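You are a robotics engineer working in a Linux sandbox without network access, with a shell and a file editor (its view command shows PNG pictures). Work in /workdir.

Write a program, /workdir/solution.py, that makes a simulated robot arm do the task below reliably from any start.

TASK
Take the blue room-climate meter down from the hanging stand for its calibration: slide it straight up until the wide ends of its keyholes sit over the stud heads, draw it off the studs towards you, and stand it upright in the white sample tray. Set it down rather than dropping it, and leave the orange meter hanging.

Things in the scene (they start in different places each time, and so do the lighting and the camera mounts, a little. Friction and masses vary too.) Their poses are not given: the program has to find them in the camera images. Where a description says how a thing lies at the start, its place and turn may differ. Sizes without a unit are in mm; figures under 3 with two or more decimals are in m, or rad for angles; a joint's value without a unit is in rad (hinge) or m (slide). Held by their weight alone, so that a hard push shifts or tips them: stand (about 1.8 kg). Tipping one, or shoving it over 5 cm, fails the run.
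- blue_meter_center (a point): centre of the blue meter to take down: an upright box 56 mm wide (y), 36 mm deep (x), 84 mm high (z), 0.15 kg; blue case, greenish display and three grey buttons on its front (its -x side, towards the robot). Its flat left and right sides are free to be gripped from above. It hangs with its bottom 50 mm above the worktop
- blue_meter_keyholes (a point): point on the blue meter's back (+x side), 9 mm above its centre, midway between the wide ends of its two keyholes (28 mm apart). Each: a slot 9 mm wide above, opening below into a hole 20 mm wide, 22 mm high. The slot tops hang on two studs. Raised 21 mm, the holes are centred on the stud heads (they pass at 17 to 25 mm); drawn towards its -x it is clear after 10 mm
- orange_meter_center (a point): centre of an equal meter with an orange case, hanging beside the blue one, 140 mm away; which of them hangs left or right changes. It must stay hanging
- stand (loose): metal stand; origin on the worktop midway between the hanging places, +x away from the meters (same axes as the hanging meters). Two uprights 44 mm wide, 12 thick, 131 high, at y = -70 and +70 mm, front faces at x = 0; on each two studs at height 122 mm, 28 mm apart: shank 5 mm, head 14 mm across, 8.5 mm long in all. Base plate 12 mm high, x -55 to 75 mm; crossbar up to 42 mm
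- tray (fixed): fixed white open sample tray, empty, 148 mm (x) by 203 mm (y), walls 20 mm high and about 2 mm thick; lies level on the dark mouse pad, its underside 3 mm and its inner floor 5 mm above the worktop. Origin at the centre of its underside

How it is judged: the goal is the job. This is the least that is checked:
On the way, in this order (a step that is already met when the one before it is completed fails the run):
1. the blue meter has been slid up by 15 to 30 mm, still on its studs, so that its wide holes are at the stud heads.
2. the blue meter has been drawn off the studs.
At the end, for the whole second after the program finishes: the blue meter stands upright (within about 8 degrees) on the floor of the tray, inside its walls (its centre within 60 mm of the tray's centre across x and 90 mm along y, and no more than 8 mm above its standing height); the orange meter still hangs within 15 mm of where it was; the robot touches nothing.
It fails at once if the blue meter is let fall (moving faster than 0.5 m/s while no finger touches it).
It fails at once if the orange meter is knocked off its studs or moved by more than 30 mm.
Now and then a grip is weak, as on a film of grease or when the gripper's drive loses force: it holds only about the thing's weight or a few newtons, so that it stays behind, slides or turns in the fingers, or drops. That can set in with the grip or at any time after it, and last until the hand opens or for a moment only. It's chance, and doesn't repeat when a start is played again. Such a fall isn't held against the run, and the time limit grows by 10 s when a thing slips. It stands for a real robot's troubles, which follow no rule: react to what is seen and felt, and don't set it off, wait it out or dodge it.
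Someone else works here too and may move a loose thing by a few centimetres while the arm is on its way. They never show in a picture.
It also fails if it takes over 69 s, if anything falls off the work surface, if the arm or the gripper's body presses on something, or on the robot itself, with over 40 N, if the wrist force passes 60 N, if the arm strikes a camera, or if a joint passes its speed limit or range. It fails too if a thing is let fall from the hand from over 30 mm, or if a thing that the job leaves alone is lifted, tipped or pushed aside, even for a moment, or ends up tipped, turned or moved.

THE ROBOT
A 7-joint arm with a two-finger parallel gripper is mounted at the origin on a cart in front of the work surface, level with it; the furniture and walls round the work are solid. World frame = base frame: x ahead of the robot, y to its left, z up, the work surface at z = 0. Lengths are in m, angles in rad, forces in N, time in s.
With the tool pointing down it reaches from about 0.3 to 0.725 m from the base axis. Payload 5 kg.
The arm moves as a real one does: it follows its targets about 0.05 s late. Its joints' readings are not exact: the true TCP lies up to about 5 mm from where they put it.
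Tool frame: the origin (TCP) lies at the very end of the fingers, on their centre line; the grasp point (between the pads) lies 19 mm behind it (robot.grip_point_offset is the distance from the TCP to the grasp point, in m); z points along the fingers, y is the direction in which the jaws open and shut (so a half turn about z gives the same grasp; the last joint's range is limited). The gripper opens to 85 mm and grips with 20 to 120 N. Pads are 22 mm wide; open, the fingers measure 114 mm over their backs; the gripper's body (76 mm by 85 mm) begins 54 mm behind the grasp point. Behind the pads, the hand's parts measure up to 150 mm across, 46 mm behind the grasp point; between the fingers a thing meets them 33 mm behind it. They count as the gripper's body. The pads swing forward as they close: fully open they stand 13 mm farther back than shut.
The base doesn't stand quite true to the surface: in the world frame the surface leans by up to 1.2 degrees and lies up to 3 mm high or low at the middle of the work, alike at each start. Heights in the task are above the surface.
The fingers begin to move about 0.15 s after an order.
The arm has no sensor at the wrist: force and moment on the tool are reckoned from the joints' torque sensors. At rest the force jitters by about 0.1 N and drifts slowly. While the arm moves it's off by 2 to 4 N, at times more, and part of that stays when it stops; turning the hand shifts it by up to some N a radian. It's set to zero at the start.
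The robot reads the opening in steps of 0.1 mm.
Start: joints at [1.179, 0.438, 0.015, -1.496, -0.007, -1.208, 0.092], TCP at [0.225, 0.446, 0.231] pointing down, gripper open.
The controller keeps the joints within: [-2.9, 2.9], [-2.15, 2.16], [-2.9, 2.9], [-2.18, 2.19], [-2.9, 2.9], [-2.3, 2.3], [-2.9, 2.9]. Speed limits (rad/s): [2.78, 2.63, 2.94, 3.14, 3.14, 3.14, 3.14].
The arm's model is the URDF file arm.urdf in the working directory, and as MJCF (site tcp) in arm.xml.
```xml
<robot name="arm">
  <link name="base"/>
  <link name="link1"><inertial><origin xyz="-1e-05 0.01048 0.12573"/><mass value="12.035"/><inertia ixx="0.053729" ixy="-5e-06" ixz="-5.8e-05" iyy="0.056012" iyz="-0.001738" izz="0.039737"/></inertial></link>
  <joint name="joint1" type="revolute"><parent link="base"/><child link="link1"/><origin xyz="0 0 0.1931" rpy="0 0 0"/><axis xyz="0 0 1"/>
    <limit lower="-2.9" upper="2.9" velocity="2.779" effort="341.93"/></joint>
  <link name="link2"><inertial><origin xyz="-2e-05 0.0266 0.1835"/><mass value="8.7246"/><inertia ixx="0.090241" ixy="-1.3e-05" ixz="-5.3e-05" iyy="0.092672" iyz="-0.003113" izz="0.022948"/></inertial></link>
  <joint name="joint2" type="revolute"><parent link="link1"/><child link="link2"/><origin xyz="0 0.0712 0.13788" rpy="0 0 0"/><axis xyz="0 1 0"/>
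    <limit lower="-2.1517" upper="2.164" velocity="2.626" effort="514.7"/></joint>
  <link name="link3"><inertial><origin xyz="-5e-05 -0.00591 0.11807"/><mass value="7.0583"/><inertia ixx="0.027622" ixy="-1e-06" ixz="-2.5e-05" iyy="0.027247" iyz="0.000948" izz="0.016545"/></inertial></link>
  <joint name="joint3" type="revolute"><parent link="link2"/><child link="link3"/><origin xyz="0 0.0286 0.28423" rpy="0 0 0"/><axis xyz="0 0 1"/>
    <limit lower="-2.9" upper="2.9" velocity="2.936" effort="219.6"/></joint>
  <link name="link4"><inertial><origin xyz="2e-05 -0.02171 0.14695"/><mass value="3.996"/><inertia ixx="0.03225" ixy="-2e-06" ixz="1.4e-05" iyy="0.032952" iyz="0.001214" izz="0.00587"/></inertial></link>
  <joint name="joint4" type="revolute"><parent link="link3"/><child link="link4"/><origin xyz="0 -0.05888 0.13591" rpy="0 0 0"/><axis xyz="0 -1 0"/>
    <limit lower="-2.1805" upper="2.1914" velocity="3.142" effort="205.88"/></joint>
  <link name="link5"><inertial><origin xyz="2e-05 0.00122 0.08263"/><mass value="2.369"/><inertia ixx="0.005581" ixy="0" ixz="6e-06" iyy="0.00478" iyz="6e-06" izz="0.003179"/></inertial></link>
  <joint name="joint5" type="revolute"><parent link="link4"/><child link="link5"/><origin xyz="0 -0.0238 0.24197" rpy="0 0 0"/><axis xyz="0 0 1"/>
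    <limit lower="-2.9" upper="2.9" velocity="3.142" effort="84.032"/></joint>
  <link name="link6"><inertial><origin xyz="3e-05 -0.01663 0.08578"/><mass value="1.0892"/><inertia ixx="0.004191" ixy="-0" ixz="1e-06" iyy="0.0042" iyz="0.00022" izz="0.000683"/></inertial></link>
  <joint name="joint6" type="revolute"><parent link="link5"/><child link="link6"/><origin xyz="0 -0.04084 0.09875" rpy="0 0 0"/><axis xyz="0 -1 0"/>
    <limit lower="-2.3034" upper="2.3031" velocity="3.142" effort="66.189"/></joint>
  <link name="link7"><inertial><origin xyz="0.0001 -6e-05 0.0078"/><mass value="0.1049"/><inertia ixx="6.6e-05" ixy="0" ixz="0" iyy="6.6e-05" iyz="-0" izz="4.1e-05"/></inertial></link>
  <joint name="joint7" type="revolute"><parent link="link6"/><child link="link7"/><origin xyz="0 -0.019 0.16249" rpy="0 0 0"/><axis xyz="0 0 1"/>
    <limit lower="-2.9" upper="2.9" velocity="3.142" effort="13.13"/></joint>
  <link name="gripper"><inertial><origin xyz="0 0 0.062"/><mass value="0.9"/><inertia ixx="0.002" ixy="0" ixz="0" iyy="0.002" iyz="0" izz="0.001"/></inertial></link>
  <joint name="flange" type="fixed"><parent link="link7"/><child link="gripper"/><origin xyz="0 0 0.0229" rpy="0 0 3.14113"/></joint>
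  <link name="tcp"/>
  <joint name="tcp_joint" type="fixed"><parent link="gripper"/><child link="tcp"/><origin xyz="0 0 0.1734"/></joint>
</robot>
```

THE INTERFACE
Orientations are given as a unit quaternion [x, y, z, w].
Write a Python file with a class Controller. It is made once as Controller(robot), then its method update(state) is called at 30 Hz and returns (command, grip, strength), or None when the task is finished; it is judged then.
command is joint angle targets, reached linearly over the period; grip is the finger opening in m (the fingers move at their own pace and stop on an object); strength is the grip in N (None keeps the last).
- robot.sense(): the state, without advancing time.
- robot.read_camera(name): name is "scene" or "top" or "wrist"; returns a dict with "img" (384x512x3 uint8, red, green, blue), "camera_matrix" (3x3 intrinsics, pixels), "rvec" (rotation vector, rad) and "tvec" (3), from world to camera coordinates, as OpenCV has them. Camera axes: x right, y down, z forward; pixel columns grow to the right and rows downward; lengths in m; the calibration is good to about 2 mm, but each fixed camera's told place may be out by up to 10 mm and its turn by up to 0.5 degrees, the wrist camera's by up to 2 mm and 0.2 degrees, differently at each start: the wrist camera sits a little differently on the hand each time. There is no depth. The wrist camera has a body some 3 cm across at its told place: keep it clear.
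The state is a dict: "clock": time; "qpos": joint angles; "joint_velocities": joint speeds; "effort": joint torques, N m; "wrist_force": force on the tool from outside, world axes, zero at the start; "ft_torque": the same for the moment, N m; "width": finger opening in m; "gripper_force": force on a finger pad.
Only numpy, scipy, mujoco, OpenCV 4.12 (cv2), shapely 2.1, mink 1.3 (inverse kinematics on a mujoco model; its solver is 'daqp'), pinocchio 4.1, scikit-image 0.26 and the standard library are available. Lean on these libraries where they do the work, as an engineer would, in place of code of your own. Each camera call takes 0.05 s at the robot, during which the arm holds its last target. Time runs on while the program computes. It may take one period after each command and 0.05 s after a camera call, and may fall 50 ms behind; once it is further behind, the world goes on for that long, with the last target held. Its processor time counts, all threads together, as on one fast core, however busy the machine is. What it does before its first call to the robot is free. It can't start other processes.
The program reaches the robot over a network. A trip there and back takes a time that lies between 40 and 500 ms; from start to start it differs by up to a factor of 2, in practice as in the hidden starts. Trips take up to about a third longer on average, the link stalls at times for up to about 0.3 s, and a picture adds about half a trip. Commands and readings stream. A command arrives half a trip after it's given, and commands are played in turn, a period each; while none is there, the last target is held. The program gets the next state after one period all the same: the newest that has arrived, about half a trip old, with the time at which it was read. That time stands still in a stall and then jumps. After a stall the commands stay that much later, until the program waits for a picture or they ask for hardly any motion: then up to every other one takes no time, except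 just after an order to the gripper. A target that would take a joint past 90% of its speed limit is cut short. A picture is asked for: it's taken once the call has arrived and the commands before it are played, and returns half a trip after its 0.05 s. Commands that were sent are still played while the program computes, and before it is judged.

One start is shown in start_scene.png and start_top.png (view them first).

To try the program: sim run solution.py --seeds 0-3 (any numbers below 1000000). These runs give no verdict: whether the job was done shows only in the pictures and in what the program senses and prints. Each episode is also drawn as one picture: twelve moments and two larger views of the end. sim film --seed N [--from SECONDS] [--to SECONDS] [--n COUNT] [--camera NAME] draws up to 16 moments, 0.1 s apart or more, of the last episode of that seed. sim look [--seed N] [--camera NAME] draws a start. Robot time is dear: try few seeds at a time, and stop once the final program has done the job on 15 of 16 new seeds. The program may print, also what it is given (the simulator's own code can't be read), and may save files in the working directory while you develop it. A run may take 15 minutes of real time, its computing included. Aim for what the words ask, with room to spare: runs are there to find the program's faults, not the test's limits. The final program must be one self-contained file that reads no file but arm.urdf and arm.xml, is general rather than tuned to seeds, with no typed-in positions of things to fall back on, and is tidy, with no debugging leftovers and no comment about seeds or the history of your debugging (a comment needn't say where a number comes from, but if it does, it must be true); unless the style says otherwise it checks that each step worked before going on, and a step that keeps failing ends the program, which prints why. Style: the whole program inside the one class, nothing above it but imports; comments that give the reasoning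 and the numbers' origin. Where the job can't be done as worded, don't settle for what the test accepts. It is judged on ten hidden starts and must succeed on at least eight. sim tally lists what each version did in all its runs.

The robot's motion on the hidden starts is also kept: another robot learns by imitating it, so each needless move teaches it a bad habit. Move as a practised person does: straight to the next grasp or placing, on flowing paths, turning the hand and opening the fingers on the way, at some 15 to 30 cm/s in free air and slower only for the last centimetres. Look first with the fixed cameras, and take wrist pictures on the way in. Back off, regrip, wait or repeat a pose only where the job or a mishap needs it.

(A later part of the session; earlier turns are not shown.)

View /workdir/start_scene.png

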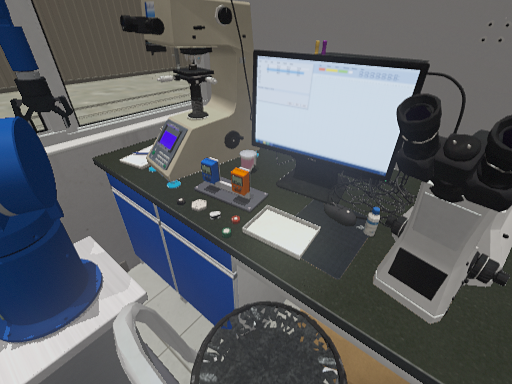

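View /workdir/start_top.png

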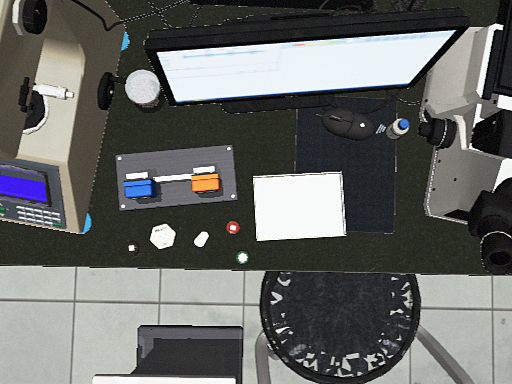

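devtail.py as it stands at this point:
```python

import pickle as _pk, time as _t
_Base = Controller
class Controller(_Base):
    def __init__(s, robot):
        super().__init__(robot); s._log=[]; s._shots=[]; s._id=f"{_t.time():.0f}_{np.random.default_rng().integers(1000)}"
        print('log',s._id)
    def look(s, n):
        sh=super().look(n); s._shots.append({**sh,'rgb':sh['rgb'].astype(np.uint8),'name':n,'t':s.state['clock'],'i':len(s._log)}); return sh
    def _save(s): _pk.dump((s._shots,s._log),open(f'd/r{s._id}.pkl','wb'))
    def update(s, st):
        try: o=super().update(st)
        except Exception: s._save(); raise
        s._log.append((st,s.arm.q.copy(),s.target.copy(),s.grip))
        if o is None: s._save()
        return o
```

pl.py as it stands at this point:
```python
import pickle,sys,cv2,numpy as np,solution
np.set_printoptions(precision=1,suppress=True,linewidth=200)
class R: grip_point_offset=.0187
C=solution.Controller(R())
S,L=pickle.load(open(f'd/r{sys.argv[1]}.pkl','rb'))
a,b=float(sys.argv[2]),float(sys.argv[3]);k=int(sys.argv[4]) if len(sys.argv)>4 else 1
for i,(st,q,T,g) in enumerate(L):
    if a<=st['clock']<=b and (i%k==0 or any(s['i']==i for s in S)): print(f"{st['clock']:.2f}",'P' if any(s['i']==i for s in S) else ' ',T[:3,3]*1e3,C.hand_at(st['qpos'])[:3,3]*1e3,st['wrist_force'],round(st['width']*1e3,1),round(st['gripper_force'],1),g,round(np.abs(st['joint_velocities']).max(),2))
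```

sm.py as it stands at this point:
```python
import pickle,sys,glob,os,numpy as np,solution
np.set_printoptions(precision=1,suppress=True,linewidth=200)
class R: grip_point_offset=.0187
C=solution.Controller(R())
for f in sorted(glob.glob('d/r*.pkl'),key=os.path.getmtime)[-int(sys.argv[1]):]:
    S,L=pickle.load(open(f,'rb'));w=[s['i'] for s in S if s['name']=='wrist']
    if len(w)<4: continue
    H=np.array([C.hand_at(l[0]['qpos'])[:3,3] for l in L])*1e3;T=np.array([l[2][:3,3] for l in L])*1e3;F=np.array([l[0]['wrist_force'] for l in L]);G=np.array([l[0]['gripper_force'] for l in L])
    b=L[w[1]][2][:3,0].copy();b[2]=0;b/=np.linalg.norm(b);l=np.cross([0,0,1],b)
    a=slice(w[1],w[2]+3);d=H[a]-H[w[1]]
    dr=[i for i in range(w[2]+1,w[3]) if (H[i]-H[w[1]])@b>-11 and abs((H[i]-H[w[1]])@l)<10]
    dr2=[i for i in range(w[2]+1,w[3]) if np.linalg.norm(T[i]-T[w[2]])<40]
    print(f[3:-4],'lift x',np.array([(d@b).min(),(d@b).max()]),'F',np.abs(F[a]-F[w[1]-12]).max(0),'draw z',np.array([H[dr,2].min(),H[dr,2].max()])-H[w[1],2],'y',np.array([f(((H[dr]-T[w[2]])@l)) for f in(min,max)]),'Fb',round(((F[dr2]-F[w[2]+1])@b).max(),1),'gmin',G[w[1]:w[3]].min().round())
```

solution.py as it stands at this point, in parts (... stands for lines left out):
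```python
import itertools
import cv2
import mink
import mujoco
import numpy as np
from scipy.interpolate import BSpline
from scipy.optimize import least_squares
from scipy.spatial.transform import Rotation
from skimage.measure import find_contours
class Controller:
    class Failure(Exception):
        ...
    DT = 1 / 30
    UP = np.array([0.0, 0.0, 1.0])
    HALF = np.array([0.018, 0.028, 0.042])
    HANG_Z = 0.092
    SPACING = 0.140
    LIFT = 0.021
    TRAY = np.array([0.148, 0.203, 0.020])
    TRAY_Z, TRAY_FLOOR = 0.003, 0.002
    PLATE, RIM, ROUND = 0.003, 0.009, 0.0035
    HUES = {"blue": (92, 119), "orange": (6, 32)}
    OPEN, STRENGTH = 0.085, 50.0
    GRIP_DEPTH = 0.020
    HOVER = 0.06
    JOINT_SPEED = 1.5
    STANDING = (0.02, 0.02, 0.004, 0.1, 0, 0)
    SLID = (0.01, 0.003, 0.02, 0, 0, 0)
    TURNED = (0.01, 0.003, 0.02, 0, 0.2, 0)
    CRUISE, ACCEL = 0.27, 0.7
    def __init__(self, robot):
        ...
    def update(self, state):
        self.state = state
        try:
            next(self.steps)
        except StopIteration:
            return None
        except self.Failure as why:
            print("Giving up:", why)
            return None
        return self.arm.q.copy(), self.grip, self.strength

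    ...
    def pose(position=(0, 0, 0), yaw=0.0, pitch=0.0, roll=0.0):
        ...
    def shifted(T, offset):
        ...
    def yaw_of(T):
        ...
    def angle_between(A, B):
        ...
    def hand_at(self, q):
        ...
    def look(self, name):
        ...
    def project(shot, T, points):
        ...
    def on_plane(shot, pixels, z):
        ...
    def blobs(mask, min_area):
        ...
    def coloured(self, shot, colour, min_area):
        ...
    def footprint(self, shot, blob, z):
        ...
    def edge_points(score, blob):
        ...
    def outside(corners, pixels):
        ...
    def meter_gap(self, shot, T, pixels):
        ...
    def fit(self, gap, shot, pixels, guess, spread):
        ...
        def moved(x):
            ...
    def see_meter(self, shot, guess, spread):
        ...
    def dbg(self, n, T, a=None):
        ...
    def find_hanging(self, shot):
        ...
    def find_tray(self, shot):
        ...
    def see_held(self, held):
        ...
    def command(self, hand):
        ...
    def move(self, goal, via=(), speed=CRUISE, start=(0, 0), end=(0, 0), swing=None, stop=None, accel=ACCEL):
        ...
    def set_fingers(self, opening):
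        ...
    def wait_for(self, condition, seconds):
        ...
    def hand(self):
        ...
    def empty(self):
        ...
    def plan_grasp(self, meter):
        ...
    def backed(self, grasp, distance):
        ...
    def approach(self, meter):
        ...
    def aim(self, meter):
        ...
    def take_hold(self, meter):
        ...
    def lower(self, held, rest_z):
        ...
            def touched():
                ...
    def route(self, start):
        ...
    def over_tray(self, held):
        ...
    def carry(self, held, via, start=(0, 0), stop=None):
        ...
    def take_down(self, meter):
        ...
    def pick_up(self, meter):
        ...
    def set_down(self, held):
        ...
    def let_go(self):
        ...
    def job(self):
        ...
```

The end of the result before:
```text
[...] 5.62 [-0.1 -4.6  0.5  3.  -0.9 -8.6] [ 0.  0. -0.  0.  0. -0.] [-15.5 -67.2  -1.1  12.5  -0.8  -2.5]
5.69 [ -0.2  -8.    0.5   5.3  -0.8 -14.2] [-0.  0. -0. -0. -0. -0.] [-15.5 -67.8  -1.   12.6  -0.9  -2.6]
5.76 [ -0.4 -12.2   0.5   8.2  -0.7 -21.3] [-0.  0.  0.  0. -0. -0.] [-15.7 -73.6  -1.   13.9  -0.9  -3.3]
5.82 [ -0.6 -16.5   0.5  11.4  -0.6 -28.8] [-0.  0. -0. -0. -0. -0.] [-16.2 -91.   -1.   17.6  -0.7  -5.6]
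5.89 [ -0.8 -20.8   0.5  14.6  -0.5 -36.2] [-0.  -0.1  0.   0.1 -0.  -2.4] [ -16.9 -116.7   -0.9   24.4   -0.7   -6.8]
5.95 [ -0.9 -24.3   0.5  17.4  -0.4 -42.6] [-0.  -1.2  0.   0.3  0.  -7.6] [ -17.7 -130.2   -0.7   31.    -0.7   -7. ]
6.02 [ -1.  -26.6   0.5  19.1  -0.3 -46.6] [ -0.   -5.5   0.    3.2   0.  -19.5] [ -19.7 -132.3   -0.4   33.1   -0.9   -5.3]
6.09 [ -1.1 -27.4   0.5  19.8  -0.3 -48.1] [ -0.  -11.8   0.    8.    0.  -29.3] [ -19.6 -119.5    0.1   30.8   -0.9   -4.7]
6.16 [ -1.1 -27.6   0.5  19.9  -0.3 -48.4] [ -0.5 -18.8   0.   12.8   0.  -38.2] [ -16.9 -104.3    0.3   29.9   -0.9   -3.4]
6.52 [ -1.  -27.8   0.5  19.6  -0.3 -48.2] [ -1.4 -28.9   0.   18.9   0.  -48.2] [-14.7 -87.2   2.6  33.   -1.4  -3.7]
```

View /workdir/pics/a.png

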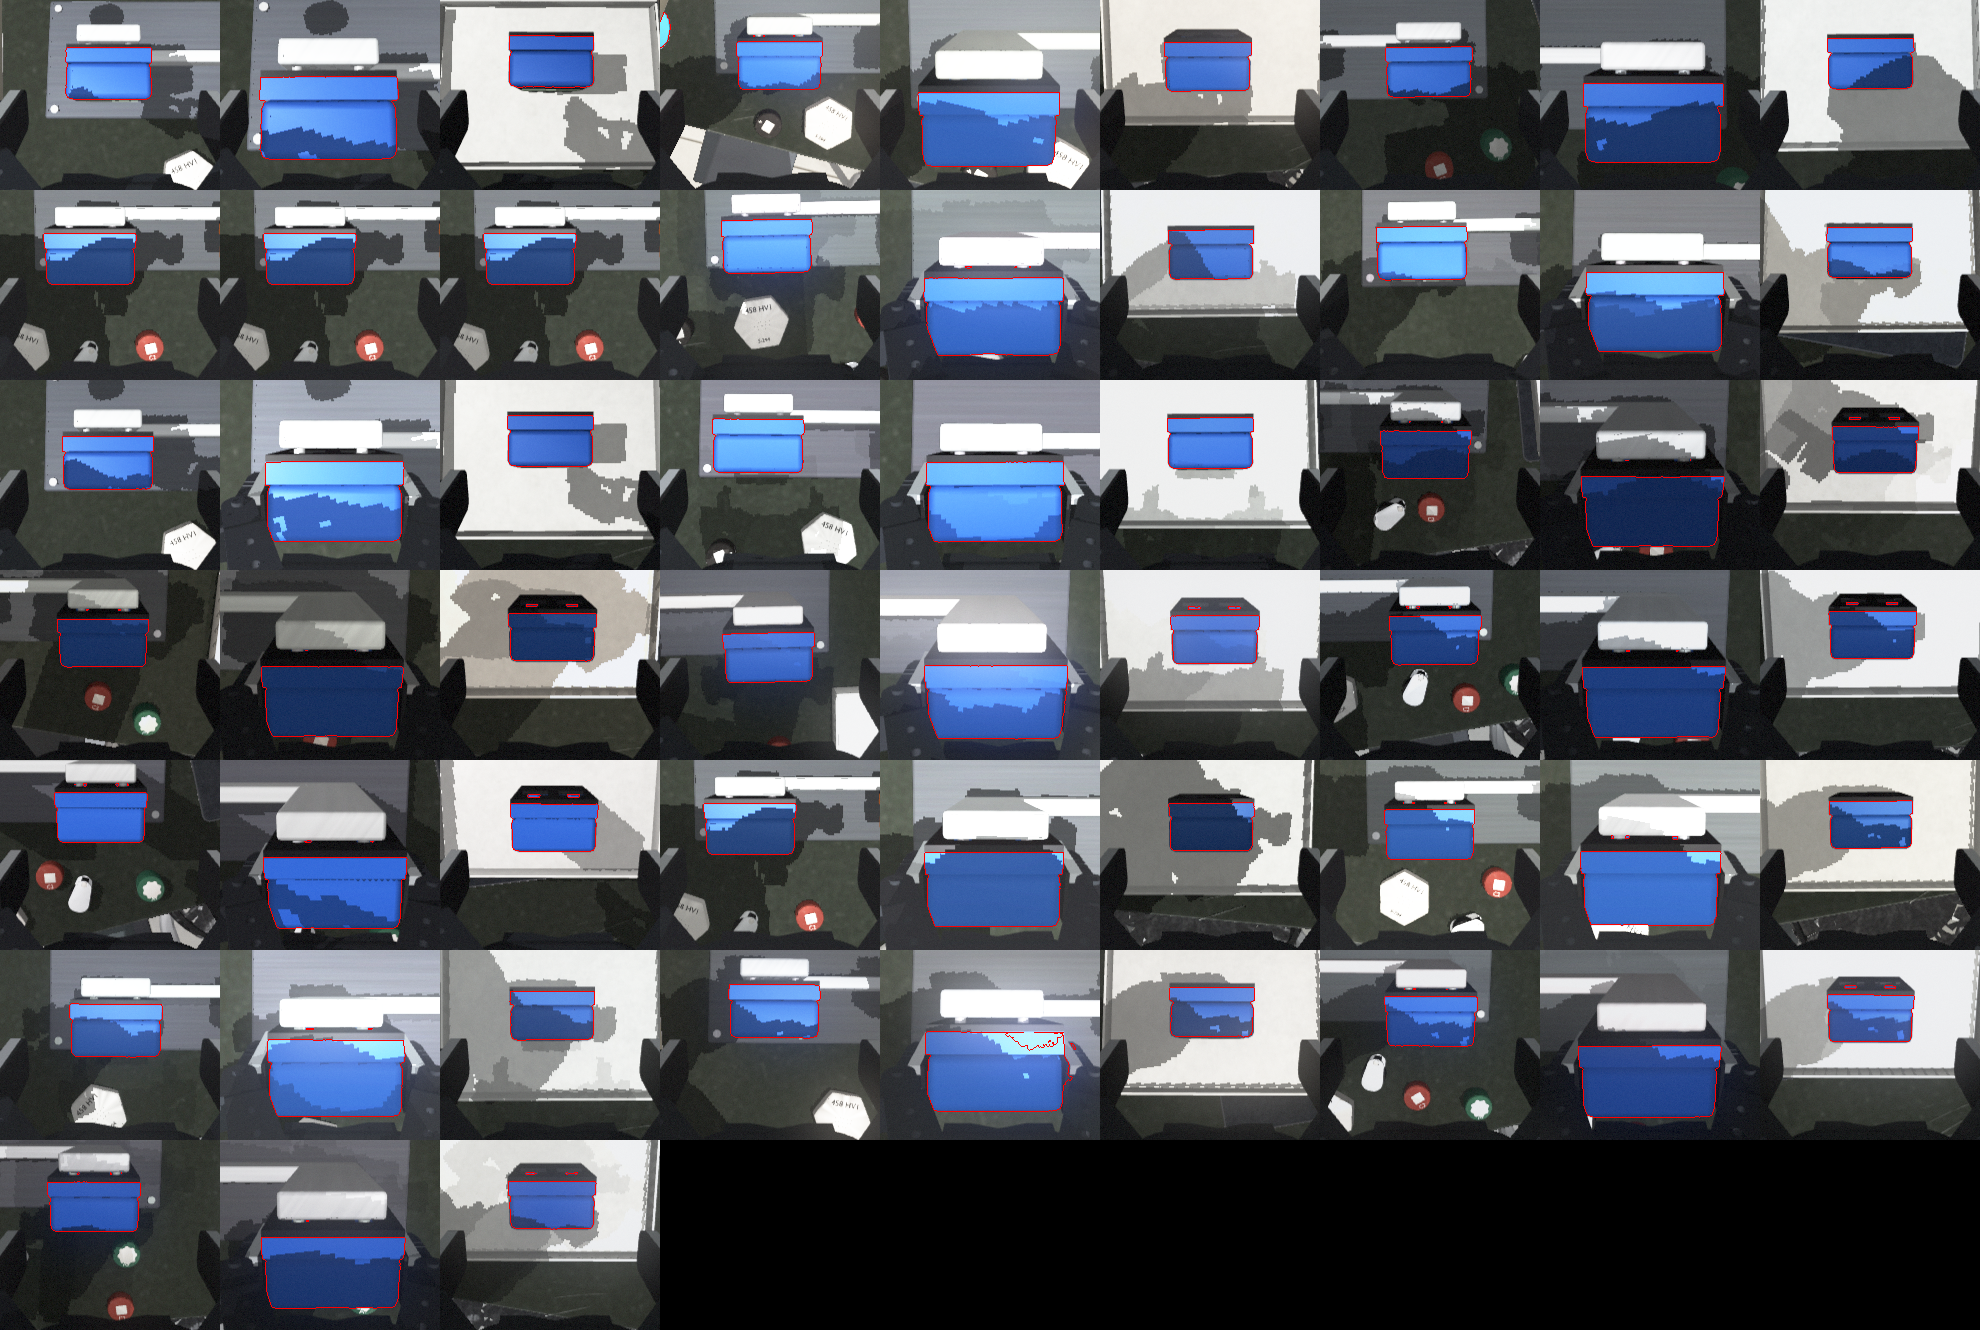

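```bash
cd /workdir; cat > solution.py <<'E'
import itertools

import cv2
import mink
import mujoco
import numpy as np
from scipy.interpolate import BSpline
from scipy.optimize import least_squares
from scipy.spatial.transform import Rotation
from skimage.measure import find_contours


class Controller:
    """Takes the blue meter off its studs and stands it in the tray.

    The top camera finds the meters and the tray. The wrist camera then fits the
    meter's outline before the grip and after each step, so a moved stand or a slip
    is seen. The job is a generator that yields once per control period.

    Poses are 4x4 matrices. "hand" is the tool frame moved to the grasp point,
    "meter" has the task's axes (x to its back, z up), and "held" is the meter's
    pose in the hand.
    """

    class Failure(Exception):
        """The job cannot go on; the message says why."""

    DT = 1 / 30
    UP = np.array([0.0, 0.0, 1.0])

    # Sizes from the task description.
    HALF = np.array([0.018, 0.028, 0.042])  # half the meter's depth, width and height
    HANG_Z = 0.050 + HALF[2]                # its centre when it hangs ...
    STAND_Z = 0.005 + HALF[2]               # ... and when it stands in the tray
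    SPACING = 0.140                         # between the two meters
    LIFT = 0.021                            # centres the wide holes on the stud heads
    CLEAR = 0.010                           # drawn this far, it is off the studs
    TRAY = np.array([0.148, 0.203])
    TRAY_RIM_Z = 0.023

    # Read off wrist pictures: the case is a black back plate, a sharp-edged
    # coloured rim, and a coloured front shell with rounded edges.
    PLATE, RIM, ROUNDING = 0.003, 0.009, 0.0035
    # OpenCV hues. In full light blue clips towards cyan and orange towards yellow.
    HUES = {"blue": (86, 119), "orange": (6, 32)}
    # How far a fit is expected to move a guess: x, y, z, yaw, pitch, roll (0 = fixed).
    UPRIGHT = (0.02, 0.02, 0.004, 0.1, 0, 0)
    LEANING = (0.02, 0.02, 0.01, 0.3, 0.1, 0.1)
    SLID = (0.01, 0.003, 0.02, 0, 0, 0)
    TURNED = (0.01, 0.003, 0.02, 0, 0.2, 0)  # flat pads only let it turn about the jaw axis

    OPEN = 0.085
    STRENGTH, FIRM = 50.0, 100.0  # the usual grip, and the answer to a fading one
    # The grasp point lies this far below the meter's top: above its centre of mass,
    # and about 8 mm short of where the top would meet the palm of the leaning hand.
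    GRIP_DEPTH = 0.020
    HOVER = 0.060                 # back from the grasp; the fingertips clear the top by 3 cm
    CRUISE, ACCEL = 0.27, 0.7
    JOINT_SPEED = 1.5             # about half the joints' limits
    # A joint that turns round sticks until its target is some way ahead, and the big
    # joints stick longest, which bends short moves by up to 4 mm. A fading lead of
    # about two thirds of that way lets the joints start together.
    STICTION = np.array([0.004, 0.008, 0.003, 0.006, 0.004, 0.005, 0.0])

    def __init__(self, robot):
        self.robot = robot
        model = mujoco.MjModel.from_xml_path("arm.xml")
        self.arm = mink.Configuration(model)       # as commanded
        self.measured = mink.Configuration(model)  # as read
        self.reach = mink.FrameTask("tcp", "site", position_cost=1.0, orientation_cost=0.15)
        self.elbow = mink.PostureTask(model, cost=[0, 0, 0.01, 0, 0, 0, 0])
        speeds = {model.joint(i).name: self.JOINT_SPEED for i in range(model.njnt)}
        self.limits = [mink.ConfigurationLimit(model, min_distance_from_limits=0.02),
                       mink.VelocityLimit(model, speeds)]
        self.hand_to_tcp = self.pose([0, 0, robot.grip_point_offset])
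        self.heading, self.lead = np.zeros(7), np.zeros(7)
        self.swing = 0.0
        self.grip, self.strength, self.holding = self.OPEN, self.STRENGTH, False

        plate_x = self.HALF[0] - self.PLATE
        self.plate = self.slab(plate_x, self.HALF[0])
        self.rim = self.slab(plate_x - self.RIM, plate_x)
        self.shell = self.slab(-self.HALF[0], plate_x - self.RIM, self.ROUNDING)
        self.steps = self.job()

    def update(self, state):
        self.state = state
        try:
            next(self.steps)
        except StopIteration:
            return None
        except self.Failure as why:
            print("Giving up:", why)
            return None
        if self.holding and self.grip_is_weak():
            self.strength = self.FIRM
        self.lead *= 0.88  # gone in about half a second, as the servos take over
        return self.arm.q + self.lead, self.grip, self.strength

    # ------------------------------------------------------------------ geometry

    @staticmethod
    def pose(position, yaw=0.0, pitch=0.0, roll=0.0):
        T = np.eye(4)
        T[:3, :3] = Rotation.from_euler("ZYX", [yaw, pitch, roll]).as_matrix()
        T[:3, 3] = position
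        return T

    @staticmethod
    def shifted(T, offset):
        T = T.copy()
        T[:3, 3] += offset
        return T

    def backed(self, hand, distance):
        """The hand drawn back along its fingers."""
        return self.shifted(hand, -distance * hand[:3, 2])

    @staticmethod
    def yaw_of(T):
        return np.arctan2(-T[0, 1], T[1, 1])

    @staticmethod
    def distance(A, B):
        return np.linalg.norm(A[:3, 3] - B[:3, 3])

    @staticmethod
    def angle(A, B):
        return Rotation.from_matrix(A[:3, :3].T @ B[:3, :3]).magnitude()

    def slab(self, front, back, rounding=0.0):
        """Corner points of the slice of the meter between two depths."""
        signs = np.array(list(itertools.product((-1, 1), repeat=3)))
        corner = np.array([[(back - front) / 2, *self.HALF[1:]]]) - rounding
        if rounding:
            octant = np.array(list(itertools.product((0, 1), repeat=3))[1:])
            corner = corner + rounding * octant / np.linalg.norm(octant, axis=1, keepdims=True)
        return (signs[:, None] * corner).reshape(-1, 3) + [(front + back) / 2, 0, 0]

    # ------------------------------------------------------------------- feeling

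    def hand(self):
        self.measured.update(self.state["qpos"])
        tcp = self.measured.get_transform_frame_to_world("tcp", "site").as_matrix()
        return tcp @ np.linalg.inv(self.hand_to_tcp)

    def hand_is_empty(self):
        return self.state["width"] < 2 * self.HALF[1] - 0.008

    def grip_is_weak(self):
        return self.state["gripper_force"] < 0.6 * self.STRENGTH

    # -------------------------------------------------------------------- seeing

    def look(self, camera):
        shot = self.robot.read_camera(camera)
        self.state = self.robot.sense()
        view = np.eye(4)
        view[:3, :3] = cv2.Rodrigues(np.asarray(shot["rvec"], float))[0]
        view[:3, 3] = np.ravel(shot["tvec"])
        return {"rgb": shot["img"].astype(np.float32),
                "hsv": cv2.cvtColor(cv2.GaussianBlur(shot["img"], (3, 3), 0), cv2.COLOR_RGB2HSV),
                "K": np.asarray(shot["camera_matrix"], float),
                "view": view,
                "eye": np.linalg.inv(view)[:3, 3]}

    @staticmethod
    def project(shot, T, points):
        M = shot["K"] @ (shot["view"] @ T)[:3]
        p = points @ M[:, :3].T + M[:, 3]
        return p[:, :2] / np.maximum(p[:, 2:], 1e-3)

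    @staticmethod
    def on_plane(shot, pixels, z):
        rays = np.c_[pixels, np.ones(len(pixels))] @ np.linalg.inv(shot["K"]).T @ shot["view"][:3, :3]
        return shot["eye"] + rays * (z - shot["eye"][2]) / rays[:, 2:]

    @staticmethod
    def blobs(mask, min_area):
        outlines = cv2.findContours(mask, cv2.RETR_EXTERNAL, cv2.CHAIN_APPROX_SIMPLE)[0]
        return [o[:, 0] for o in outlines if cv2.contourArea(o) >= min_area]

    def coloured(self, shot, colour, min_area):
        """Outlines of vivid patches. The limits keep the case under glare and in
        shadow, and drop the bluish grey of the base plate and the mouse pad."""
        hue, saturation, value = cv2.split(shot["hsv"].astype(np.float32))
        low, high = self.HUES[colour]
        mask = (hue >= low) & (hue <= high) & (saturation > 70) & (saturation * value / 255 > 40)
        return self.blobs(mask.astype(np.uint8), min_area)

    def footprint(self, shot, blob, z):
        """Centre, sides (short first) and yaw of the short side of a blob at height z."""
        centre, size, angle = cv2.minAreaRect(self.on_plane(shot, blob, z)[:, :2].astype(np.float32))
        yaw = np.radians(angle) + (np.pi / 2 if size[0] > size[1] else 0)
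        return np.array(centre), np.sort(size), (yaw + np.pi / 2) % np.pi - np.pi / 2

    def find_meters(self, shot):
        """The blue meter's pose and the orange one's side (+1 left, -1 right), or None.
        Other things are blue too, so the pair is known by its size and spacing."""
        places = []
        for colour in ("blue", "orange"):
            prints = [self.footprint(shot, blob, self.HANG_Z + self.HALF[2] / 2)
                      for blob in self.coloured(shot, colour, 120)]
            places.append([centre for centre, size, _ in prints if size[0] > 0.025 and size[1] < 0.1])
        pairs = [(abs(np.linalg.norm(orange - blue) - self.SPACING), blue, orange - blue)
                 for blue, orange in itertools.product(*places)]
        miss, blue, across = min(pairs, key=lambda pair: pair[0], default=(np.inf, None, None))
        if miss > 0.02:
            return None
        side = np.sign(across[1])
        return self.pose([*blue, self.HANG_Z], np.arctan2(-side * across[0], side * across[1])), side

    def find_tray(self, shot):
        """The pale patch of the tray's size, or None. Several levels allow for the light."""
        prints = []
        for level in (70, 100, 140, 190):
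            mask = cv2.inRange(shot["hsv"], (0, 0, level), (180, 70, 255))
            prints += [self.footprint(shot, blob, self.TRAY_RIM_Z) for blob in self.blobs(mask, 2000)]
        trays = [(np.abs(size - self.TRAY).max(), centre, yaw) for centre, size, yaw in prints]
        miss, centre, yaw = min(trays, key=lambda tray: tray[0], default=(np.inf, None, None))
        return self.pose([*centre, 0], yaw) if miss < 0.02 else None

    @staticmethod
    def edge_points(shot, blob):
        """Sub-pixel outline of a blue blob: where blueness is halfway between its local
        extremes, so that the edge lies alike in light and in shadow."""
        x, y, w, h = cv2.boundingRect(blob)
        corner = np.maximum([x - 6, y - 6], 0)
        patch = shot["rgb"][corner[1]:y + h + 6, corner[0]:x + w + 6]
        blueness = cv2.GaussianBlur(patch[..., 2] - patch[..., 0], (3, 3), 0.6)
        window = np.ones((5, 5), np.uint8)
        level = (cv2.dilate(blueness, window) + cv2.erode(blueness, window)) / 2
        band = cv2.polylines(np.zeros(level.shape, np.uint8), [(blob - corner).astype(np.int32)], True, 1, 4)
        lines = [line for line in find_contours(blueness - level, 0, mask=band > 0) if len(line) > 5]
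        points = np.vstack(lines + [np.zeros((0, 2))])[:, ::-1] + corner
        return points[::len(points) // 160 + 1]

    def outline_gap(self, shot, meter, pixels):
        """How far each pixel lies outside the coloured part of a meter at this pose."""
        def outside(part):
            corners = self.project(shot, meter, part)
            hull = corners[cv2.convexHull(corners.astype(np.float32), returnPoints=False)[:, 0]]
            sides = np.roll(hull, -1, 0) - hull
            normals = sides[:, ::-1] * [1, -1] / (np.linalg.norm(sides, axis=1, keepdims=True) + 1e-12)
            return (pixels @ normals.T - (hull * normals).sum(1)).max(1)

        gap = np.minimum(outside(self.rim), outside(self.shell))
        from_behind = (shot["eye"] - meter[:3, 3]) @ meter[:3, 0] > self.HALF[0] - self.PLATE
        return np.maximum(gap, -outside(self.plate)) if from_behind else gap

    def see_meter(self, shot, guess, spread):
        """Fit the meter to the blue blob nearest the guess; None if the outline disagrees."""
        def middle(points):
            return (points.min(0) + points.max(0)) / 2

        expected = self.project(shot, guess, self.shell)
        found = self.coloured(shot, "blue", 0.2 * cv2.contourArea(cv2.convexHull(expected.astype(np.float32))))
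        if not found:
            return None
        blob = min(found, key=lambda b: np.linalg.norm(middle(b) - middle(expected)))
        pixels = self.edge_points(shot, blob)
        if len(pixels) < 20:
            return None
        for _ in range(3):  # slide the guess onto the blob, so that the fit starts close
            expected = self.project(shot, guess, np.vstack([self.rim, self.shell]))
            seen, due = self.on_plane(shot, [middle(blob), middle(expected)], guess[2, 3] + self.HALF[2] / 2)
            guess = self.shifted(guess, seen - due)

        free = np.flatnonzero(spread)

        def moved(x):
            step = np.zeros(6)
            step[free] = x * np.array(spread)[free]
            return guess @ self.pose(step[:3], *step[3:])

        x = np.zeros(len(free))
        for loss, scale in (("soft_l1", 3.0), ("cauchy", 0.7)):  # the second pass ignores hidden edges
            x = least_squares(lambda x: np.r_[self.outline_gap(shot, moved(x), pixels), x], x,
                              loss=loss, f_scale=scale, ftol=1e-3, xtol=1e-3, max_nfev=15).x
        agreeing = np.mean(np.abs(self.outline_gap(shot, moved(x), pixels)) < 1.5)
        return moved(x) if agreeing > 0.6 else None

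    def see_held(self, held):
        """Where the meter now sits in the hand, or None if it is gone."""
        shot = self.look("wrist")
        if self.hand_is_empty():
            return None
        hand = np.linalg.inv(shot["view"]) @ self.hand_in_camera  # exact even while the arm settles
        guess = hand @ held
        meter = self.see_meter(shot, guess, self.TURNED)
        # From above, pitch is only good to about 3 degrees: less than 4 is taken as none.
        if meter is not None and self.angle(meter, guess) < 0.07:
            meter = self.see_meter(shot, self.shifted(guess, meter[:3, 3] - guess[:3, 3]), self.SLID)
        if meter is None:
            print("The meter is felt but not seen in the hand; going by its last place there.")
            return held
        return np.linalg.inv(hand) @ meter

    def see_loose(self, shot, guess):
        """The meter hanging or standing near the guess, however turned, or None."""
        yaw = self.yaw_of(guess)
        for turn, spread in itertools.chain(itertools.product((0, 0.5, -0.5, 1.1, -1.1), [self.UPRIGHT]),
                                            [(0, self.LEANING)]):
            meter = self.see_meter(shot, self.pose(guess[:3, 3], yaw + turn), spread)
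            # A top lower than this is not that of a meter on its foot.
            if meter is not None and meter[2, 2] > 0.85 and meter[2, 3] > self.HALF[2] - 0.015:
                return meter
        return None

    # -------------------------------------------------------------------- moving

    def command(self, hand):
        self.target = hand
        self.reach.set_target(mink.SE3.from_matrix(hand @ self.hand_to_tcp))
        self.elbow.set_target(np.array([0, 0, self.swing, 0, 0, 0, 0]))
        before = self.arm.q.copy()
        for _ in range(2):
            speeds = mink.solve_ik(self.arm, [self.reach, self.elbow], self.DT / 2, "daqp", 1e-6, limits=self.limits)
            self.arm.integrate_inplace(speeds, self.DT / 2)
        step = self.arm.q - before
        heading = np.where(np.abs(step) > 1e-4, np.sign(step), self.heading)
        self.lead = np.where(heading * self.heading < 0, heading * self.STICTION, self.lead)
        self.heading = heading

    def timing(self, s, limit, accel):
        """Distance along a path at each period, within a speed limit at each distance s."""
        limit[[0, -1]] = 0
        ramp = 2 * accel * s
        speeding_up = np.minimum.accumulate(limit**2 - ramp) + ramp
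        slowing_down = np.minimum.accumulate((limit**2 + ramp)[::-1])[::-1] - ramp
        v = np.sqrt(np.maximum(np.minimum(speeding_up, slowing_down), 0))
        t = np.r_[0, np.cumsum(2 * np.diff(s) / (v[1:] + v[:-1]))]
        way = np.interp(np.arange(-4, t[-1] / self.DT + 5) * self.DT, t, s)
        return np.convolve(way, np.ones(5) / 5, "valid")  # rounds off the jerks

    def move(self, goal, via=(), speed=CRUISE, accel=ACCEL, start=(0, 0), end=(0, 0), swing=None, stop=None):
        """Flow to the goal on a spline with the via points as its control points.

        start and end are (length, speed) of slow stretches, in which the hand does
        not turn. Brakes and returns False as soon as stop() holds.
        """
        points = np.array([self.target[:3, 3], *via, goal[:3, 3]])
        degree = min(3, len(points) - 1)
        curve = BSpline(np.r_[[0] * degree, np.linspace(0, 1, len(points) - degree + 1), [1] * degree], points, degree)
        facing = Rotation.from_matrix(self.target[:3, :3])
        turn = (facing.inv() * Rotation.from_matrix(goal[:3, :3])).as_rotvec()
        swings = (self.swing, self.swing if swing is None else swing)

        u = np.linspace(0, 1, 400)
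        s = np.r_[0, np.cumsum(np.linalg.norm(np.diff(curve(u), axis=0), axis=1) + 1e-9)]
        s *= max(1.0, 0.2 * np.linalg.norm(turn) / s[-1])  # a radian takes at least as long as 0.2 m
        tangent = curve(u, 1) / (np.linalg.norm(curve(u, 1), axis=1, keepdims=True) + 1e-12)
        bend = np.linalg.norm(np.gradient(tangent, s, axis=0), axis=1)
        limit = np.minimum(speed, np.sqrt(self.ACCEL / (bend + 1e-6)))
        limit = np.where(s < start[0], np.minimum(limit, start[1]), limit)
        limit = np.where(s > s[-1] - end[0], np.minimum(limit, end[1]), limit)
        way = self.timing(s, limit, accel)

        tick, rate, stopped = 0.0, 1.0, False
        while tick < len(way) - 1:
            stopped = stopped or bool(stop and stop())
            if stopped:
                pace = (way[int(tick) + 1] - way[int(tick)]) / self.DT
                rate -= 2 * self.ACCEL * self.DT / (pace + 1e-6)
                if rate <= 0:
                    break
            tick += rate
            travelled = np.interp(tick, np.arange(len(way)), way)
            share = np.clip((travelled - start[0]) / max(s[-1] - start[0] - end[0], 1e-6), 0, 1)
            share = share**2 * (3 - 2 * share)
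            hand = self.pose(curve(np.interp(travelled, s, u)))
            hand[:3, :3] = (facing * Rotation.from_rotvec(share * turn)).as_matrix()
            self.swing = np.interp(share, (0, 1), swings)
            self.command(hand)
            yield
        return not stopped

    def wait_for(self, condition, seconds):
        for _ in range(round(seconds / self.DT)):
            if condition():
                return True
            yield
        return False

    def open_hand(self):
        self.grip, self.strength, self.holding = self.OPEN, self.STRENGTH, False
        if not (yield from self.wait_for(lambda: self.state["width"] > 2 * self.HALF[1] + 0.004, 3.0)):
            raise self.Failure("the fingers do not open")

    # ----------------------------------------------------------------- the steps

    def plan_grasp(self, meter):
        """The hand's pose on the meter's sides, and the elbow's swing.

        The wrist housing juts 0.14 m out to the left, level with the hardness tester's
        eyepiece (triangulated at x = 0.52, y = 0.18, z = 0.55). So the farther left and
        ahead the meter is, the more the hand leans back about its jaw axis and the
        elbow swings right. More than 0.39 rad would bring the wrist near its singularity.
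        """
        x, y = meter[:2, 3]
        crowding = np.clip((y + 0.14) / 0.15, 0, 1)
        lean = 0.1 + crowding * np.clip(2.2 * (x - 0.495), 0, 0.29)
        if not self.hangs(meter):  # lower down, the hand's body has to stay off the stand
            lean = max(lean, np.clip(2.5 * (np.hypot(x, y) - 0.40), 0, 0.3))
        grasp = meter @ self.pose([0, 0, self.HALF[2] - self.GRIP_DEPTH], pitch=-lean, roll=np.pi)
        return grasp, 0.4 * crowding

    def hangs(self, meter):
        return meter[2, 3] > self.HANG_Z - 0.02

    def approach(self, meter):
        """Hover over the meter and return its pose as the wrist camera sees it."""
        for _ in range(3):
            grasp, swing = self.plan_grasp(meter)
            hover = self.backed(grasp, self.HOVER)
            above = self.backed(hover, 0.035)[:3, 3]
            here = self.target[:3, 3]
            if here[1] > 0.25:  # from beyond the tester: curve round in front of its eyepiece
                via = [[0.365, 0.04 + 0.75 * above[1], 0.22], above]
            else:               # stay up until over the meter
                via = [[*hover[:2, 3], max(here[2], hover[2, 3])]]
            yield from self.move(hover, via, swing=swing)
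            seen = self.see_loose(self.look("wrist"), meter)
            if seen is None:
                seen = self.see_loose(self.look("scene"), meter)
                if seen is None:
                    break
            elif self.distance(seen, meter) < 0.03:  # farther off, a finger may hide part of it
                return seen
            meter = seen
        raise self.Failure("the blue meter is not seen hanging or standing under the hand")

    def take_hold(self, meter):
        """Come down round the meter and close. Returns held, or None for a bad grip."""
        grasp, swing = self.plan_grasp(meter)
        height = (grasp[:3, 3] - self.target[:3, 3]) @ grasp[:3, 2]
        via = [self.backed(grasp, share * height)[:3, 3] for share in (0.95, 0.65)]  # line up first
        calm = self.state["wrist_force"]
        if not (yield from self.move(grasp, via, speed=0.15, end=(0.01, 0.05), swing=swing,
                                     stop=lambda: np.linalg.norm(self.state["wrist_force"] - calm) > 15)):
            print("The hand met something on the way down.")
            return None
        self.grip = 0.0
        self.free_force = self.state["wrist_force"]
        yield from self.wait_for(lambda: self.state["width"] < 2 * self.HALF[1] + 0.002, 2.0)
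        shot = self.look("wrist")
        hand = self.hand()
        self.hand_in_camera = shot["view"] @ hand  # the arm is at rest, so picture and joints agree
        seen = self.see_meter(shot, meter, self.SLID)
        if seen is None or self.distance(seen, meter) > 0.008 or abs(self.state["width"] - 2 * self.HALF[1]) > 0.004:
            print("The meter does not sit between the pads as planned.")
            return None
        if self.grip_is_weak():
            print("The grip is weak.")
            return None
        self.holding = True
        return np.linalg.inv(hand) @ seen

    def lower(self, held, rest_z):
        """Lower the meter until it rests, which is expected with its centre at rest_z."""
        forces = []

        def touched():  # a jump against the last half second, as the reckoned force drifts
            forces.append(self.state["wrist_force"][2])
            return self.hand_is_empty() or (len(forces) > 8 and forces[-1] - np.median(forces[-15:-3]) > 4)

        for _ in range(4):
            # The arm is stiff and the reading late, so it creeps from 5 mm above to 6 mm below.
            depth = max((self.target @ held)[2, 3] - rest_z, 0) + 0.006
            if not (yield from self.move(self.shifted(self.target, -depth * self.UP), speed=0.08, accel=0.15,
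                                         end=(0.011, 0.008), stop=touched)):
                return
            # In a weak grip the touch is not felt; the meter rides up in the fingers instead.
            now = self.see_held(held)
            if now is None or (self.target @ (now - held))[2, 3] > 0.002:
                return
            held = now
        raise self.Failure("nothing is found to set the meter on")

    def over_tray(self, held):
        """35 mm up: the meter cannot have slid farther than that and still be held."""
        return self.pose([*self.tray[:2, 3], self.rest_z + 0.035], self.yaw_of(self.tray)) @ np.linalg.inv(held)

    def carry(self, held, via, start, stop=lambda: False):
        """Leave by the via points, pass in front of the stand and end over the tray."""
        x, y, z, _ = np.linalg.inv(self.hook) @ [*via[-1], 1]
        lane = min(x, -0.062)                                 # a meter's depth and 26 mm to spare
        past = min(self.orange_side * self.SPACING, 0) - 0.05  # right of both uprights
        if y > past:
            via = via + [(self.hook @ [lane, along, z, 1])[:3] for along in np.linspace(y, past, 3)]
        over = self.over_tray(held)
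        return (yield from self.move(over, via + [[*over[:2, 3], via[-1][2]]], start=start, swing=0.0,
                                     stop=lambda: self.hand_is_empty() or stop()))

    def take_down(self, meter, held):
        """Slide the held meter up, draw it off and carry it over the tray.
        Returns held there, or None if it is lost or back on its studs."""
        self.hook = meter
        back, left = meter[:3, 0], meter[:3, 1]
        hand = self.hand()
        hung = hand @ held
        # Measuring the tray's floor from the hanging meter cancels most of the arm's height error.
        self.rest_z = hung[2, 3] - self.HANG_Z + self.STAND_Z
        # Closing pulls the meter aside by the camera's error; the lift gives that back.
        pulled = np.clip((hung[:3, 3] - meter[:3, 3]) @ left, -0.003, 0.003)
        lifted = self.shifted(self.target, (hand - self.target)[:3, 3] + self.LIFT * self.UP - pulled * left)
        yield from self.move(lifted, speed=0.05, accel=0.3)

        def caught():  # a slip while the studs are in the holes can hook the meter again
            drawn = (lifted - self.hand())[:3, 3] @ back
            pull = (self.state["wrist_force"] - self.free_force) @ back
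            return (drawn < self.CLEAR and self.grip_is_weak()) or (drawn < 0.03 and pull > allowed_pull)

        for allowed_pull in (5.0, 8.0, 8.0):  # the reckoned force is off by up to 4 N in motion
            now = self.see_held(held)
            if now is None:
                return None
            # The heads pass within 4 mm of the right height; half of that is left for the arm.
            slipped = self.distance(now, held) > 0.002 or self.angle(now, held) > 0.05
            there = yield from self.wait_for(lambda: abs((self.hand() - self.target)[2, 3]) < 0.002, 1.5)
            offset = (self.hand() @ now - hung)[:3, 3]
            if offset @ back > -0.004 and (slipped or self.grip_is_weak() or not there):
                print("The meter did not come up as it should; hanging it back.")
                if offset[2] > 0.003:
                    yield from self.lower(now, hung[2, 3])
                return None
            if slipped:
                print("The meter slipped while being drawn; raising it to the holes again.")
                yield from self.move(self.shifted(self.target, (self.LIFT - offset[2]) * self.UP), speed=0.05)
            held = now
            straight = [self.target[:3, 3] - d * back for d in (0.015, 0.03)]
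            if (yield from self.carry(held, straight, (0.016, 0.04), caught)):
                return held
            if self.hand_is_empty():
                return None
        raise self.Failure("the meter keeps catching on the studs")

    def pick_up(self, meter, held):
        """Carry a meter that stands somewhere over the tray. Returns held there, or None."""
        up = self.target[:3, 3] + (self.HANG_Z + self.LIFT - meter[2, 3]) * self.UP
        via = [up - 0.01 * self.hook[:3, 0], up - 0.02 * self.hook[:3, 0]]
        return held if (yield from self.carry(held, via, (0.01, 0.06))) else None

    def set_down(self, held):
        """Stand the meter on the tray's floor, allowing for any slip on the way."""
        now = self.see_held(held)
        if now is None:
            return
        if self.angle(now, held) > 0.05:
            print("The meter turned in the fingers; setting it upright.")
            yield from self.move(self.over_tray(now), speed=0.1)
        yield from self.lower(now, self.rest_z)

    def in_tray(self, meter):
        """Upright on the floor, and inside by more than the top camera's 15 mm error."""
        x, y = (np.linalg.inv(self.tray) @ meter)[:2, 3]
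        return abs(x) < 0.04 and abs(y) < 0.065 and abs(meter[2, 3] - self.rest_z) < 0.007 and meter[2, 2] > 0.99

    def find_again(self, on_studs):
        """Back off and find the meter, on its studs or standing near where the hand was."""
        below = self.pose([*self.target[:2, 3], self.rest_z], self.yaw_of(self.target) + np.pi)
        yield from self.move(self.backed(self.target, 0.07), speed=0.2)
        for camera in ("wrist", "scene", "top"):
            shot = self.look(camera)
            meter = self.see_loose(shot, self.hook if on_studs else below)
            if meter is not None and self.distance(meter, below) < 0.3:
                return meter
        raise self.Failure("the blue meter has toppled or is out of sight")

    def survey(self):
        for _ in range(3):
            shot = self.look("top")
            meters, self.tray = self.find_meters(shot), self.find_tray(shot)
            if meters is not None and self.tray is not None:
                self.hook, self.orange_side = meters
                self.rest_z = self.STAND_Z
                return
        raise self.Failure("the top camera does not show both meters and the tray")

    def job(self):
        self.arm.update(self.state["qpos"])
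        self.target = self.hand()
        self.survey()
        meter = yield from self.approach(self.hook)
        for _ in range(5):
            hanging = self.hangs(meter)
            held = yield from self.take_hold(meter)
            if held is not None:
                held = yield from (self.take_down if hanging else self.pick_up)(meter, held)
            if held is not None:
                yield from self.set_down(held)
            lost = self.holding and self.hand_is_empty()
            yield from self.open_hand()
            if lost:
                print("The meter was lost from the fingers.")
            elif held is None:  # it should still be between the fingers: then grip again on the spot
                seen = self.see_meter(self.look("wrist"), meter, self.UPRIGHT)
                if seen is not None and np.linalg.norm((self.plan_grasp(seen)[0] - self.target)[:2, 3]) < 0.008:
                    meter = seen
                    continue
            meter = yield from self.find_again(hanging and np.linalg.norm((meter - self.target)[:2, 3]) < 0.05)
            if not self.in_tray(meter):
                meter = yield from self.approach(meter)
            if self.in_tray(meter):
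                print("The blue meter stands in the tray.")
                return
        raise self.Failure("five grips did not get the meter into the tray")
E
cat > devtail.py <<'E'

import pickle as _pk, time as _t
_Base = Controller
class Controller(_Base):
    def __init__(s, robot):
        super().__init__(robot); s._log=[]; s._shots=[]; s._id=f"{_t.time():.0f}_{np.random.default_rng().integers(1000)}"
        print('log',s._id)
    def look(s, n):
        sh=super().look(n); s._shots.append({**sh,'rgb':sh['rgb'].astype(np.uint8),'name':n,'t':s.state['clock'],'i':len(s._log)}); return sh
    def see_loose(s,sh,g):
        m=super().see_loose(sh,g); print(f"{s.state['clock']:.1f} loose",(g[:3,3]*1e3).round(),None if m is None else ((m[:3,3]*1e3).round(1),Rotation.from_matrix(m[:3,:3]).as_euler('ZYX',degrees=True).round(1))); return m
    def see_held(s,h):
        m=super().see_held(h); print(f"{s.state['clock']:.1f} slip",None if m is None else ((m-h)[:3,3]*1e3).round(1)); return m
    def _save(s): _pk.dump((s._shots,s._log),open(f'd/r{s._id}.pkl','wb'))
    def update(s, st):
        try: o=super().update(st)
        except Exception: s._save(); raise
        s._log.append((st,s.arm.q.copy(),s.target.copy(),s.grip))
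        if o is None: s._save()
        return o
E
python - <<'E'
s=open('solution.py').read()
print(s.count('self.yaw_of(self.target) + np.pi'))
for f in ('pl.py','sm.py'):
    t=open(f).read().replace("C=solution.Controller(R())","C=solution.Controller(R())\ndef _h(q):\n    C.state={'qpos':q};return C.hand()\nC.hand_at=_h")
    t=t.replace("(F[dr2]-F[w[2]+1])","(F[dr2]-F[[i for i in range(len(L)) if L[i][3]==0][0]])")
    open(f,'w').write(t)
import solution,numpy as np,glob,pickle,time
class R: grip_point_offset=.0187
C=solution.Controller(R())
m=C.pose([.6,0,.09],.2);g=C.plan_grasp(m)[0];print(C.yaw_of(m),C.yaw_of(g))
for f in sorted(glob.glob('d/r*.pkl')):
    S,L=pickle.load(open(f,'rb'))
    for s in S: s['rgb']=s['rgb'].astype(np.float32)
    t=time.process_time();m,side=C.find_meters(S[0]);tr=C.find_tray(S[0]);t1=time.process_time();m2=C.see_loose(S[1],m);t2=time.process_time()
    W=[s for s in S if s['name']=='wrist'];m3=C.see_loose(W[-1],C.pose([*tr[:2,3],.043],C.yaw_of(tr)))
    print(f[3:-4],(m[:3,3]*1e3).round(),(tr[:2,3]*1e3).round(),(m2[:3,3]*1e3).round(1),None if m3 is None else (m3[:3,3]*1e3).round(1),round(t1-t,3),round(t2-t1,3))
E
```

```text
1
0.2 -2.9415926535897934
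1799221613_129 [622.  61.  92.] [ 523. -404.] [612.9  60.3  86.5] [ 525.9 -407.6   41.5] 0.012 0.015
1799221613_781 [507.  73.  92.] [ 521. -375.] [512.2  66.3  87.4] [ 523.6 -375.    42.8] 0.009 0.013
1799221613_887 [ 571. -149.   92.] [ 538. -428.] [ 564.8 -148.6   87.2] [ 540.4 -429.1   43.9] 0.008 0.008
1799221845_179 [576. -65.  92.] [ 498. -444.] [576.4 -55.9  89.8] [576.4 -55.9  89.7] 0.008 0.013
1799221845_860 [552.  22.  92.] [ 516. -428.] [560.3  22.5  86.6] [ 517.8 -427.6   41.1] 0.008 0.009
1799221845_878 [629. -10.  92.] [ 576. -415.] [631.3  -7.4  88.6] [ 578.5 -414.3   43.6] 0.009 0.008
1799221845_939 [622.  61.  92.] [ 523. -404.] [612.2  60.5  87. ] [ 526.4 -404.9   42.3] 0.008 0.008
1799221849_131 [606.  32.  92.] [ 543. -340.] [607.3  37.6  90. ] [ 545.2 -340.4   44.3] 0.009 0.008
1799221856_257 [ 552. -183.   92.] [ 571. -398.] [ 550.7 -180.2   87.3] [ 574.  -397.9   43.6] 0.009 0.011
1799221856_569 [ 547. -156.   92.] [ 547. -374.] [ 547.2 -148.7   87. ] [ 551.2 -373.3   43.3] 0.009 0.011
1799221857_647 [ 665. -130.   92.] [ 546. -324.] [ 652.7 -131.6   88.1] [ 547.9 -324.    42.5] 0.008 0.013
1799221973_330 [ 541. -132.   92.] [ 534. -370.] [ 541.3 -136.9   87.6] [ 538.8 -370.1   43.9] 0.009 0.012
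1799221973_446 [ 540. -187.   92.] [ 554. -436.] [ 550.9 -183.9   85.8] [ 557.4 -436.6   41.7] 0.009 0.012
1799221973_657 [576. -65.  92.] [ 498. -444.] [576.4 -55.9  89.8] [ 500.5 -443.8   44. ] 0.008 0.014
1799221973_919 [552. -27.  92.] [ 489. -418.] [551.  -26.9  86.2] [ 491.1 -418.8   41.2] 0.008 0.014
1799221986_991 [615. -29.  92.] [ 525. -380.] [606.7 -33.7  89.4] [ 527.3 -380.    44.4] 0.008 0.01
1799221989_135 [604.  64.  92.] [ 601. -285.] [606.6  57.5  88.2] [ 603.4 -286.1   43.6] 0.008 0.009
1799221989_238 [ 576. -144.   92.] [ 554. -411.] [ 576.2 -145.    88.4] [ 556.5 -410.5   43.8] 0.009 0.012
1799221999_625 [ 565. -162.   92.] [ 525. -423.] [ 569.4 -151.3   87.2] [ 530.2 -422.3   42.8] 0.009 0.013
```

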